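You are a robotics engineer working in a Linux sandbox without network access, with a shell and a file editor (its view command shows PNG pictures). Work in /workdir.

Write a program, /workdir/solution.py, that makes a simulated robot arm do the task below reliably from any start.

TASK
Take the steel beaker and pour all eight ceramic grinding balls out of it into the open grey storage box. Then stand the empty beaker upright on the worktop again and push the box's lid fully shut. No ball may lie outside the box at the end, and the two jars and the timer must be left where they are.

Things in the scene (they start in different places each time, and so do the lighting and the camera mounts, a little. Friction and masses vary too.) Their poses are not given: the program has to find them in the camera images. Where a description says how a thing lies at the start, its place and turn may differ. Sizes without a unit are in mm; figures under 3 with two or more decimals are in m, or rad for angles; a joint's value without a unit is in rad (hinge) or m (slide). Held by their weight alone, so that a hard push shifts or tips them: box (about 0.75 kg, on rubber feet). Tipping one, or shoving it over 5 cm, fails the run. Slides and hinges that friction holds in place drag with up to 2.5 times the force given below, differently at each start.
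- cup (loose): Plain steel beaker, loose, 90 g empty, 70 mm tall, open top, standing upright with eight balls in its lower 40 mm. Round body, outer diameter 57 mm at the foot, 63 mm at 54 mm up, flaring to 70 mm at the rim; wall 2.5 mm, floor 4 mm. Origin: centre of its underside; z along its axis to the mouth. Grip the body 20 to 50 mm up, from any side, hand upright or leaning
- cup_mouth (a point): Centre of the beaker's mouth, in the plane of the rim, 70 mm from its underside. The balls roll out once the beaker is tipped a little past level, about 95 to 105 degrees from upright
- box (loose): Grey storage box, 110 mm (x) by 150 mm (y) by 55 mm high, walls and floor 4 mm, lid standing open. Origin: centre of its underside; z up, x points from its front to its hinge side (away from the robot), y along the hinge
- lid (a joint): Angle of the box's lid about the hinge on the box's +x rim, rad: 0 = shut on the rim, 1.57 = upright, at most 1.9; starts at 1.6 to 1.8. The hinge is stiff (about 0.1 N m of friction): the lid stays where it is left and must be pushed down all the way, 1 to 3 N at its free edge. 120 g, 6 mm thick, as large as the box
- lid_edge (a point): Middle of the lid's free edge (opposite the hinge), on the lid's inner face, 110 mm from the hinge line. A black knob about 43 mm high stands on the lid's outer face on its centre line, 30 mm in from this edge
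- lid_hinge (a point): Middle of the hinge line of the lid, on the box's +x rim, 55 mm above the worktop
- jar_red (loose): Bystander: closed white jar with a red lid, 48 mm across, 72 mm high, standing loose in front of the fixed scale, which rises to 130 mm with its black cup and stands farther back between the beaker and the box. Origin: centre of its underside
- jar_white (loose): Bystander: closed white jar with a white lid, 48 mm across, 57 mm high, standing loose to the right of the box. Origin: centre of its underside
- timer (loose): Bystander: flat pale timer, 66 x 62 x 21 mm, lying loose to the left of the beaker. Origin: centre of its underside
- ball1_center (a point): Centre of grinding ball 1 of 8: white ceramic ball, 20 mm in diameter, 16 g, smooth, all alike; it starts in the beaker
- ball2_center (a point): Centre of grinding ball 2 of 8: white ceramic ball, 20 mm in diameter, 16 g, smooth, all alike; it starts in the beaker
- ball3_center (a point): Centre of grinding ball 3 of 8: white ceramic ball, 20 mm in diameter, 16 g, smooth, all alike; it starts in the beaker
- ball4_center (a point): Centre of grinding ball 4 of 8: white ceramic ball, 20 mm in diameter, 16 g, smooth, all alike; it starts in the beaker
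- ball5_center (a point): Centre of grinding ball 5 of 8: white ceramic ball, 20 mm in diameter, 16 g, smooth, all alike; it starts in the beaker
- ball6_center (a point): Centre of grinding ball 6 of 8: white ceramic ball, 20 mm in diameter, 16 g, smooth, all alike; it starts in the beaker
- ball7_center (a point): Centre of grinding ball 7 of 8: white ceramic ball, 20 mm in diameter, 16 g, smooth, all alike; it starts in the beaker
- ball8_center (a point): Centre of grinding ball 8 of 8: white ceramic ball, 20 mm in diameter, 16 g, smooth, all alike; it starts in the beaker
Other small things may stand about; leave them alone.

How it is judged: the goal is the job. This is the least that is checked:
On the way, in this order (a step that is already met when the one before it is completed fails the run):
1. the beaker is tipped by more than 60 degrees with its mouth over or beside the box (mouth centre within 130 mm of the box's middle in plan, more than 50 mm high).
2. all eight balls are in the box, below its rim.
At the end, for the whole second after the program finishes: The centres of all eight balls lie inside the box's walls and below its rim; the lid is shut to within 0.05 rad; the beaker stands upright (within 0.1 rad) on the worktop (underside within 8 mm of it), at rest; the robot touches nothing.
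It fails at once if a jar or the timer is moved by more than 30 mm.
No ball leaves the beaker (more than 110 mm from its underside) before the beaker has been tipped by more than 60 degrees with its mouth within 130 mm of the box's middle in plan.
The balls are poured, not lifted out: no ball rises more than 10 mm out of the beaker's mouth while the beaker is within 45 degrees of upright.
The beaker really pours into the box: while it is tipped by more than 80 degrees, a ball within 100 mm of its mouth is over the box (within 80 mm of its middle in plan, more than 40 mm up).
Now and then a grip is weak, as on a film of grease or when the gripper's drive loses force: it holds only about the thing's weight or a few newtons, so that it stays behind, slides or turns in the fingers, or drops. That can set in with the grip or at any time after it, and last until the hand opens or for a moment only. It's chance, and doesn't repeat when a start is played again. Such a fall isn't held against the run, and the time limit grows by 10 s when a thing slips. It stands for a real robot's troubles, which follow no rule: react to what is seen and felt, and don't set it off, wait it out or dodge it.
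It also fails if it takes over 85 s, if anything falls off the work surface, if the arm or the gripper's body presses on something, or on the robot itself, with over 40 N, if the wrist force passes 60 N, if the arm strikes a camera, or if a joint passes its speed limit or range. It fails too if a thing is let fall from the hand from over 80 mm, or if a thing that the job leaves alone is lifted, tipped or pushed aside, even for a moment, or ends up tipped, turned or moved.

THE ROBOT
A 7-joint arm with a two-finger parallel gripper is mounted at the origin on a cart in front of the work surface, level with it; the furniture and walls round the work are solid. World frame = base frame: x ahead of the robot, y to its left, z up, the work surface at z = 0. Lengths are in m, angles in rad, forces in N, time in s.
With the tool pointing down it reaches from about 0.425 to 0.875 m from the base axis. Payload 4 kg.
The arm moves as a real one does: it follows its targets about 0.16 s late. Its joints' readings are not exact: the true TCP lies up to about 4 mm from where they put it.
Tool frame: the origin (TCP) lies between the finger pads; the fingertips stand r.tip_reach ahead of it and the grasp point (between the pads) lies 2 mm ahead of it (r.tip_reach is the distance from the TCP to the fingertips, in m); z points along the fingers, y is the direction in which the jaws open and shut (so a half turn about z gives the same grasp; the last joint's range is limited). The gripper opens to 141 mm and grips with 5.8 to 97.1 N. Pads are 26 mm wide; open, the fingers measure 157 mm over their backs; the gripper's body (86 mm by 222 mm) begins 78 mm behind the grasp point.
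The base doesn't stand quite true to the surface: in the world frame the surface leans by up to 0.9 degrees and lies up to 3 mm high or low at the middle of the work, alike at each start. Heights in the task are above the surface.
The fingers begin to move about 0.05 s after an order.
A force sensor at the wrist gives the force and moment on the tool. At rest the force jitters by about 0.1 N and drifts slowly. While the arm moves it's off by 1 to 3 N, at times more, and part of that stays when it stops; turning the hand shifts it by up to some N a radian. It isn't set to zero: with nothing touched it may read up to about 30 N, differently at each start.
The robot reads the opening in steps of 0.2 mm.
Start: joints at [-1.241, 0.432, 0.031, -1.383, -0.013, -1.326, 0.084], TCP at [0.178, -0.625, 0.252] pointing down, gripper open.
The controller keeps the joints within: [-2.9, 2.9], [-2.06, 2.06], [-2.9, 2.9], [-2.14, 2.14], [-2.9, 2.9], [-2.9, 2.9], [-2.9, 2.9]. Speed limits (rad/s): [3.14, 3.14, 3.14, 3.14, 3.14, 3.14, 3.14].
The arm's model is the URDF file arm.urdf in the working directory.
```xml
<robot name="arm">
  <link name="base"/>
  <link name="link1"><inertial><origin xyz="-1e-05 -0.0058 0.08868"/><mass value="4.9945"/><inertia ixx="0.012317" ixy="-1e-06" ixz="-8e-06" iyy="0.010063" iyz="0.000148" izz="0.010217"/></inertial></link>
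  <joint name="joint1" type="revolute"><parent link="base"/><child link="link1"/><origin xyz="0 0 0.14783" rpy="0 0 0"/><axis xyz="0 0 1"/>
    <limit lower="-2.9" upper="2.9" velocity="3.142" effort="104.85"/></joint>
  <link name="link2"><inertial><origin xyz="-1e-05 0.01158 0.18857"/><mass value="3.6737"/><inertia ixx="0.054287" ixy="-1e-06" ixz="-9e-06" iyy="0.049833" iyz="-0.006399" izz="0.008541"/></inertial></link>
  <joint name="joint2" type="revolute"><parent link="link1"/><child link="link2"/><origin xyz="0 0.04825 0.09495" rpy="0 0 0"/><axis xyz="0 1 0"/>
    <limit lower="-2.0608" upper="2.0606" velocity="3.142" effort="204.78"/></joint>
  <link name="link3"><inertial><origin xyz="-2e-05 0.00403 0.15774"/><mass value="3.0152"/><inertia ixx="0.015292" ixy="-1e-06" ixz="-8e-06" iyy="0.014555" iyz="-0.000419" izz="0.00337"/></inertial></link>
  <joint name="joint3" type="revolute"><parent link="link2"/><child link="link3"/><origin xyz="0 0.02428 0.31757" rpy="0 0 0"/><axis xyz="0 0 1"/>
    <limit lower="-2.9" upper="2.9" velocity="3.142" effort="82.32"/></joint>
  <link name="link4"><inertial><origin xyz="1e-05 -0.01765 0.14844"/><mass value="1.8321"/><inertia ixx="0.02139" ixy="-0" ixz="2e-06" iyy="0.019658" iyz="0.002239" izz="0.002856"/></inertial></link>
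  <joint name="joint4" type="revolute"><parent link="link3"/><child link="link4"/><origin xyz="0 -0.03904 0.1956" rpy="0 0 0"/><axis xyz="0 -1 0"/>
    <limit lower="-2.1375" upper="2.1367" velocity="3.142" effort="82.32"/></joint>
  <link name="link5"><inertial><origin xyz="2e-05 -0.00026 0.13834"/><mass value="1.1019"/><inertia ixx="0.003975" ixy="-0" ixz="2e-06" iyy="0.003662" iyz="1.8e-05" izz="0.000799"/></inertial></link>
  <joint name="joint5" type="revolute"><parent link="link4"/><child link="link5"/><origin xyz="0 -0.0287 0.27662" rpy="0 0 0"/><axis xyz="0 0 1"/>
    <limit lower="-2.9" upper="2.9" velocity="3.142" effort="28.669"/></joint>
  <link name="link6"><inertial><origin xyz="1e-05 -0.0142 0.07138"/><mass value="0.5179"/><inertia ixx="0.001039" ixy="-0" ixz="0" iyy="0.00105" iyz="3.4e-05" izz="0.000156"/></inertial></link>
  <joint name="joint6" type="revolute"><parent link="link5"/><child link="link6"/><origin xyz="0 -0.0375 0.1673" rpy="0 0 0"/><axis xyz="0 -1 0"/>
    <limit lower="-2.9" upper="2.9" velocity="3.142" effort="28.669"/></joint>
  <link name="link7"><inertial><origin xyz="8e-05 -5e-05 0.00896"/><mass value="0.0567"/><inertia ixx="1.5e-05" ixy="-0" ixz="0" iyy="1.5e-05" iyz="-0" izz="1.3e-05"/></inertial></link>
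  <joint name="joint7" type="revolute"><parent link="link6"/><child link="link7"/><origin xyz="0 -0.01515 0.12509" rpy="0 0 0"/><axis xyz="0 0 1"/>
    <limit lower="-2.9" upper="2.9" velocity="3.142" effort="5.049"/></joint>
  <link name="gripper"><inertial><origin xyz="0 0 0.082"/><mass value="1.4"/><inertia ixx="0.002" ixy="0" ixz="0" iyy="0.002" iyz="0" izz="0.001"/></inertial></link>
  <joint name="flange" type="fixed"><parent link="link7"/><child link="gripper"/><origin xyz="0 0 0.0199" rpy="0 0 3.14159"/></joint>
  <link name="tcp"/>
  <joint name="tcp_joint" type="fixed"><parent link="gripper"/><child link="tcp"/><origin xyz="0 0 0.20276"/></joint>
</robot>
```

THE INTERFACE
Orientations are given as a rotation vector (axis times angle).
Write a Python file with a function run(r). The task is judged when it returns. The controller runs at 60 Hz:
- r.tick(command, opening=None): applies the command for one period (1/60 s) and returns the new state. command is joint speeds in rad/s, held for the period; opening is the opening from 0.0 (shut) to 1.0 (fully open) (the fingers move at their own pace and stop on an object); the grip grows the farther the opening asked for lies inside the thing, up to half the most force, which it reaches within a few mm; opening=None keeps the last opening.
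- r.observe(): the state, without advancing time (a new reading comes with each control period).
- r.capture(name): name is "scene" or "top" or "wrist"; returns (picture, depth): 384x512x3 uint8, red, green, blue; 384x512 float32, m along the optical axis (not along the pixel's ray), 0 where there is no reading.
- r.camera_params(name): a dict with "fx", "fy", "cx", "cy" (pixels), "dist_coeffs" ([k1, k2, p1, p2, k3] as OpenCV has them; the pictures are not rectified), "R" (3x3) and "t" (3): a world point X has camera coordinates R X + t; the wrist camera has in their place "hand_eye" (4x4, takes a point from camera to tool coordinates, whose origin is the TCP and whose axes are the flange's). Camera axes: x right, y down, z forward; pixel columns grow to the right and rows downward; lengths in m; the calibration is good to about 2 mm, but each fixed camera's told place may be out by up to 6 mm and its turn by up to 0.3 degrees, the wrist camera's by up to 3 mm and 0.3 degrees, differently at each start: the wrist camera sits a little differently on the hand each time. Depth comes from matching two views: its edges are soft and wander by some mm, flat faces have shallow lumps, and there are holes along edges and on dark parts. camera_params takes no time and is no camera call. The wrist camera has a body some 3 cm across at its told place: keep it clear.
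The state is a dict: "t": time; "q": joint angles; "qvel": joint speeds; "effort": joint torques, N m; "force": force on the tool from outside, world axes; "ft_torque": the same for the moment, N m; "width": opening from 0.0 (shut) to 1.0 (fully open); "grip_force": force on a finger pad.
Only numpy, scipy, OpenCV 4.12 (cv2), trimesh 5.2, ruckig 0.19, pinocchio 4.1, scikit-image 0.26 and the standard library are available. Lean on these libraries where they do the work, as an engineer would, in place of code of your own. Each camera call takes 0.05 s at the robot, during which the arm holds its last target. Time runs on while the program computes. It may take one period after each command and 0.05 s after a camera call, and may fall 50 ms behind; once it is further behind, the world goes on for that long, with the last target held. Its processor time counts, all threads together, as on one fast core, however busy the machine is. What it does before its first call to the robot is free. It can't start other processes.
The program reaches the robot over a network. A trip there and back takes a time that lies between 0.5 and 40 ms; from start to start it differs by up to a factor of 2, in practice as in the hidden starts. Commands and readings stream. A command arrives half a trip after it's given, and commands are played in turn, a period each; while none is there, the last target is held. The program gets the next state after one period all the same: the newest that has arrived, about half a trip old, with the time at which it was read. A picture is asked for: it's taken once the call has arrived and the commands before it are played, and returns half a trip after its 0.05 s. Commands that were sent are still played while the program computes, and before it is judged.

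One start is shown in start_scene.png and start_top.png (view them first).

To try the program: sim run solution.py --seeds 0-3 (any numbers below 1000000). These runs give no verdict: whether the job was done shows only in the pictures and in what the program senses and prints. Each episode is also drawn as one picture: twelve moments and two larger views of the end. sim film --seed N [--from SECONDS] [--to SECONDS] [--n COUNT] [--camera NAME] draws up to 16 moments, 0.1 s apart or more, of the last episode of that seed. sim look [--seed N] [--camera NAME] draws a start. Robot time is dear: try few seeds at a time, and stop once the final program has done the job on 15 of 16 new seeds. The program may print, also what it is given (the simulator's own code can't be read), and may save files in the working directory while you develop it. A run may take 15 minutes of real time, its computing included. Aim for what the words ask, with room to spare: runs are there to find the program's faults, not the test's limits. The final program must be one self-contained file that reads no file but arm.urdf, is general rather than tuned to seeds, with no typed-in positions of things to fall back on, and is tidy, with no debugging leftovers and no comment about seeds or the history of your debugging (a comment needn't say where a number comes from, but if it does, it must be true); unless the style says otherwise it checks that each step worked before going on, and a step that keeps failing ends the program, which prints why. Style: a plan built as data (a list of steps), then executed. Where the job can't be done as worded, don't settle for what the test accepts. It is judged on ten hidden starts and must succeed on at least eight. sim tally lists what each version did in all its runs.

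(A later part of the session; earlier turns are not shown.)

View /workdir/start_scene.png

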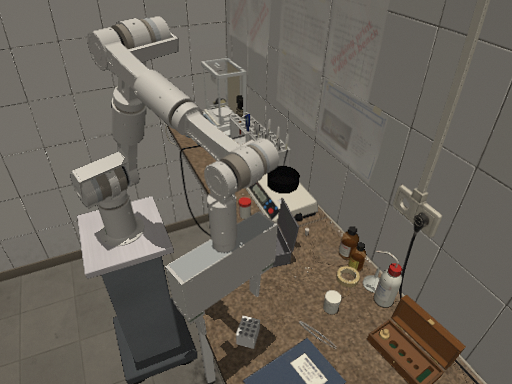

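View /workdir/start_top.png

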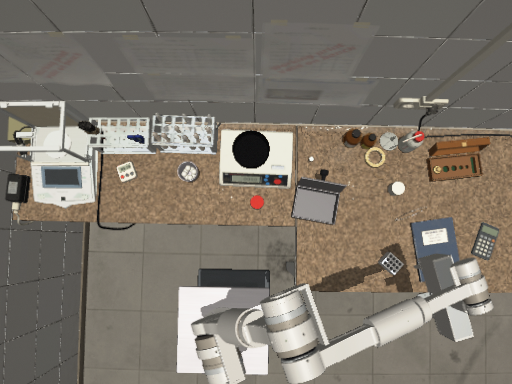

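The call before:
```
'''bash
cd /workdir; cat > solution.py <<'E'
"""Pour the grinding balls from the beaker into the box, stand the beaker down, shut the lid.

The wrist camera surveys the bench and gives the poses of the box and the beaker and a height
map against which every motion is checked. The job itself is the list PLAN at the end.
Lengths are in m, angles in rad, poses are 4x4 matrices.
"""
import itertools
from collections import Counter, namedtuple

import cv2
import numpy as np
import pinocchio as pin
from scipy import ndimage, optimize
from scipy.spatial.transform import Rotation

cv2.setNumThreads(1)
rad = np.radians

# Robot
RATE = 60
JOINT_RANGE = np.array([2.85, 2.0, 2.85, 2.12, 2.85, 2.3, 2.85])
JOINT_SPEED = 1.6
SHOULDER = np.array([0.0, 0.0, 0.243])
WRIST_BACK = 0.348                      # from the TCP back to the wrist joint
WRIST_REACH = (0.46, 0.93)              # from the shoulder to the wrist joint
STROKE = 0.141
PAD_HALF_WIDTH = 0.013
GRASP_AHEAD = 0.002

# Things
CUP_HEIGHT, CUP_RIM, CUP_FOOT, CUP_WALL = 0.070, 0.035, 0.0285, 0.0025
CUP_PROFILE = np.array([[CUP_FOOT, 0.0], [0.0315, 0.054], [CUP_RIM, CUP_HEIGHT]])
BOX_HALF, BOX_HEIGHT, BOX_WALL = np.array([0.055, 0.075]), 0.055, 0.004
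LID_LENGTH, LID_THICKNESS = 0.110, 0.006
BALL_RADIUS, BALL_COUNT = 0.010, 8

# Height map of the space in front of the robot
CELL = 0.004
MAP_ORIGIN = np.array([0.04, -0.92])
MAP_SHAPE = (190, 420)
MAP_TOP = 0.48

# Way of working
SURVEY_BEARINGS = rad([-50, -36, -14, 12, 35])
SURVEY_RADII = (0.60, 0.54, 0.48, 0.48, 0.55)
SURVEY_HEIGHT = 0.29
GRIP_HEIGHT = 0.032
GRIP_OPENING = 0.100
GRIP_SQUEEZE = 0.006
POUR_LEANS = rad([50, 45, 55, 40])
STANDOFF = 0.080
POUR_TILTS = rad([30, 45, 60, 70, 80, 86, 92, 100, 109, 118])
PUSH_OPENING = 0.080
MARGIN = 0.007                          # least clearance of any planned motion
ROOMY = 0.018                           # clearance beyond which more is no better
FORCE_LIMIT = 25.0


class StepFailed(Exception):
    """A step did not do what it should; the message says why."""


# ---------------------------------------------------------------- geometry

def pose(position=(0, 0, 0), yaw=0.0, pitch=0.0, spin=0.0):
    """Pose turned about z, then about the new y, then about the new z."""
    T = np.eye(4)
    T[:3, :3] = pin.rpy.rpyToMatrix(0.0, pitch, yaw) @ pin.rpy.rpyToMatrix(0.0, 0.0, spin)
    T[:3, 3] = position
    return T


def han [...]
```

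View /workdir/d/a.png

```text
3.180435797 [ 0.3754 -0.4561 -0.3539  1.7283 -0.0008] [ 0.524   0.088  -0.0027]
(Box(x=np.float64(0.3747304161894791), y=np.float64(-0.45786021988994513), yaw=np.float64(-0.3555478373528692), lid=np.float64(1.730608805874286), z=np.float64(-0.0007618677906283469)), np.float64(0.8962572218035669)) 0
(Box(x=np.float64(0.3760579056569761), y=np.float64(-0.45410383926928816), yaw=np.float64(-0.3544191440555527), lid=np.float64(1.725817457417112), z=np.float64(-0.0007618677906283469)), np.float64(0.8679076026014801)) 0
2.6872846290000005 [ 0.3691 -0.371  -0.1217  1.6865  0.0006] [ 0.516   0.108  -0.0008]
(Box(x=np.float64(0.3684420163971623), y=np.float64(-0.37205394567760647), yaw=np.float64(-0.1212899436923358), lid=np.float64(1.6959168987790503), z=np.float64(0.0005822127695182177)), np.float64(0.823666978484565)) 0
(Box(x=np.float64(0.36960310914576533), y=np.float64(-0.3705479840019169), yaw=np.float64(-0.12085845669416154), lid=np.float64(1.6794764995344853), z=np.float64(0.0005822127695182177)), np.float64(0.8288391224862889)) 0
```

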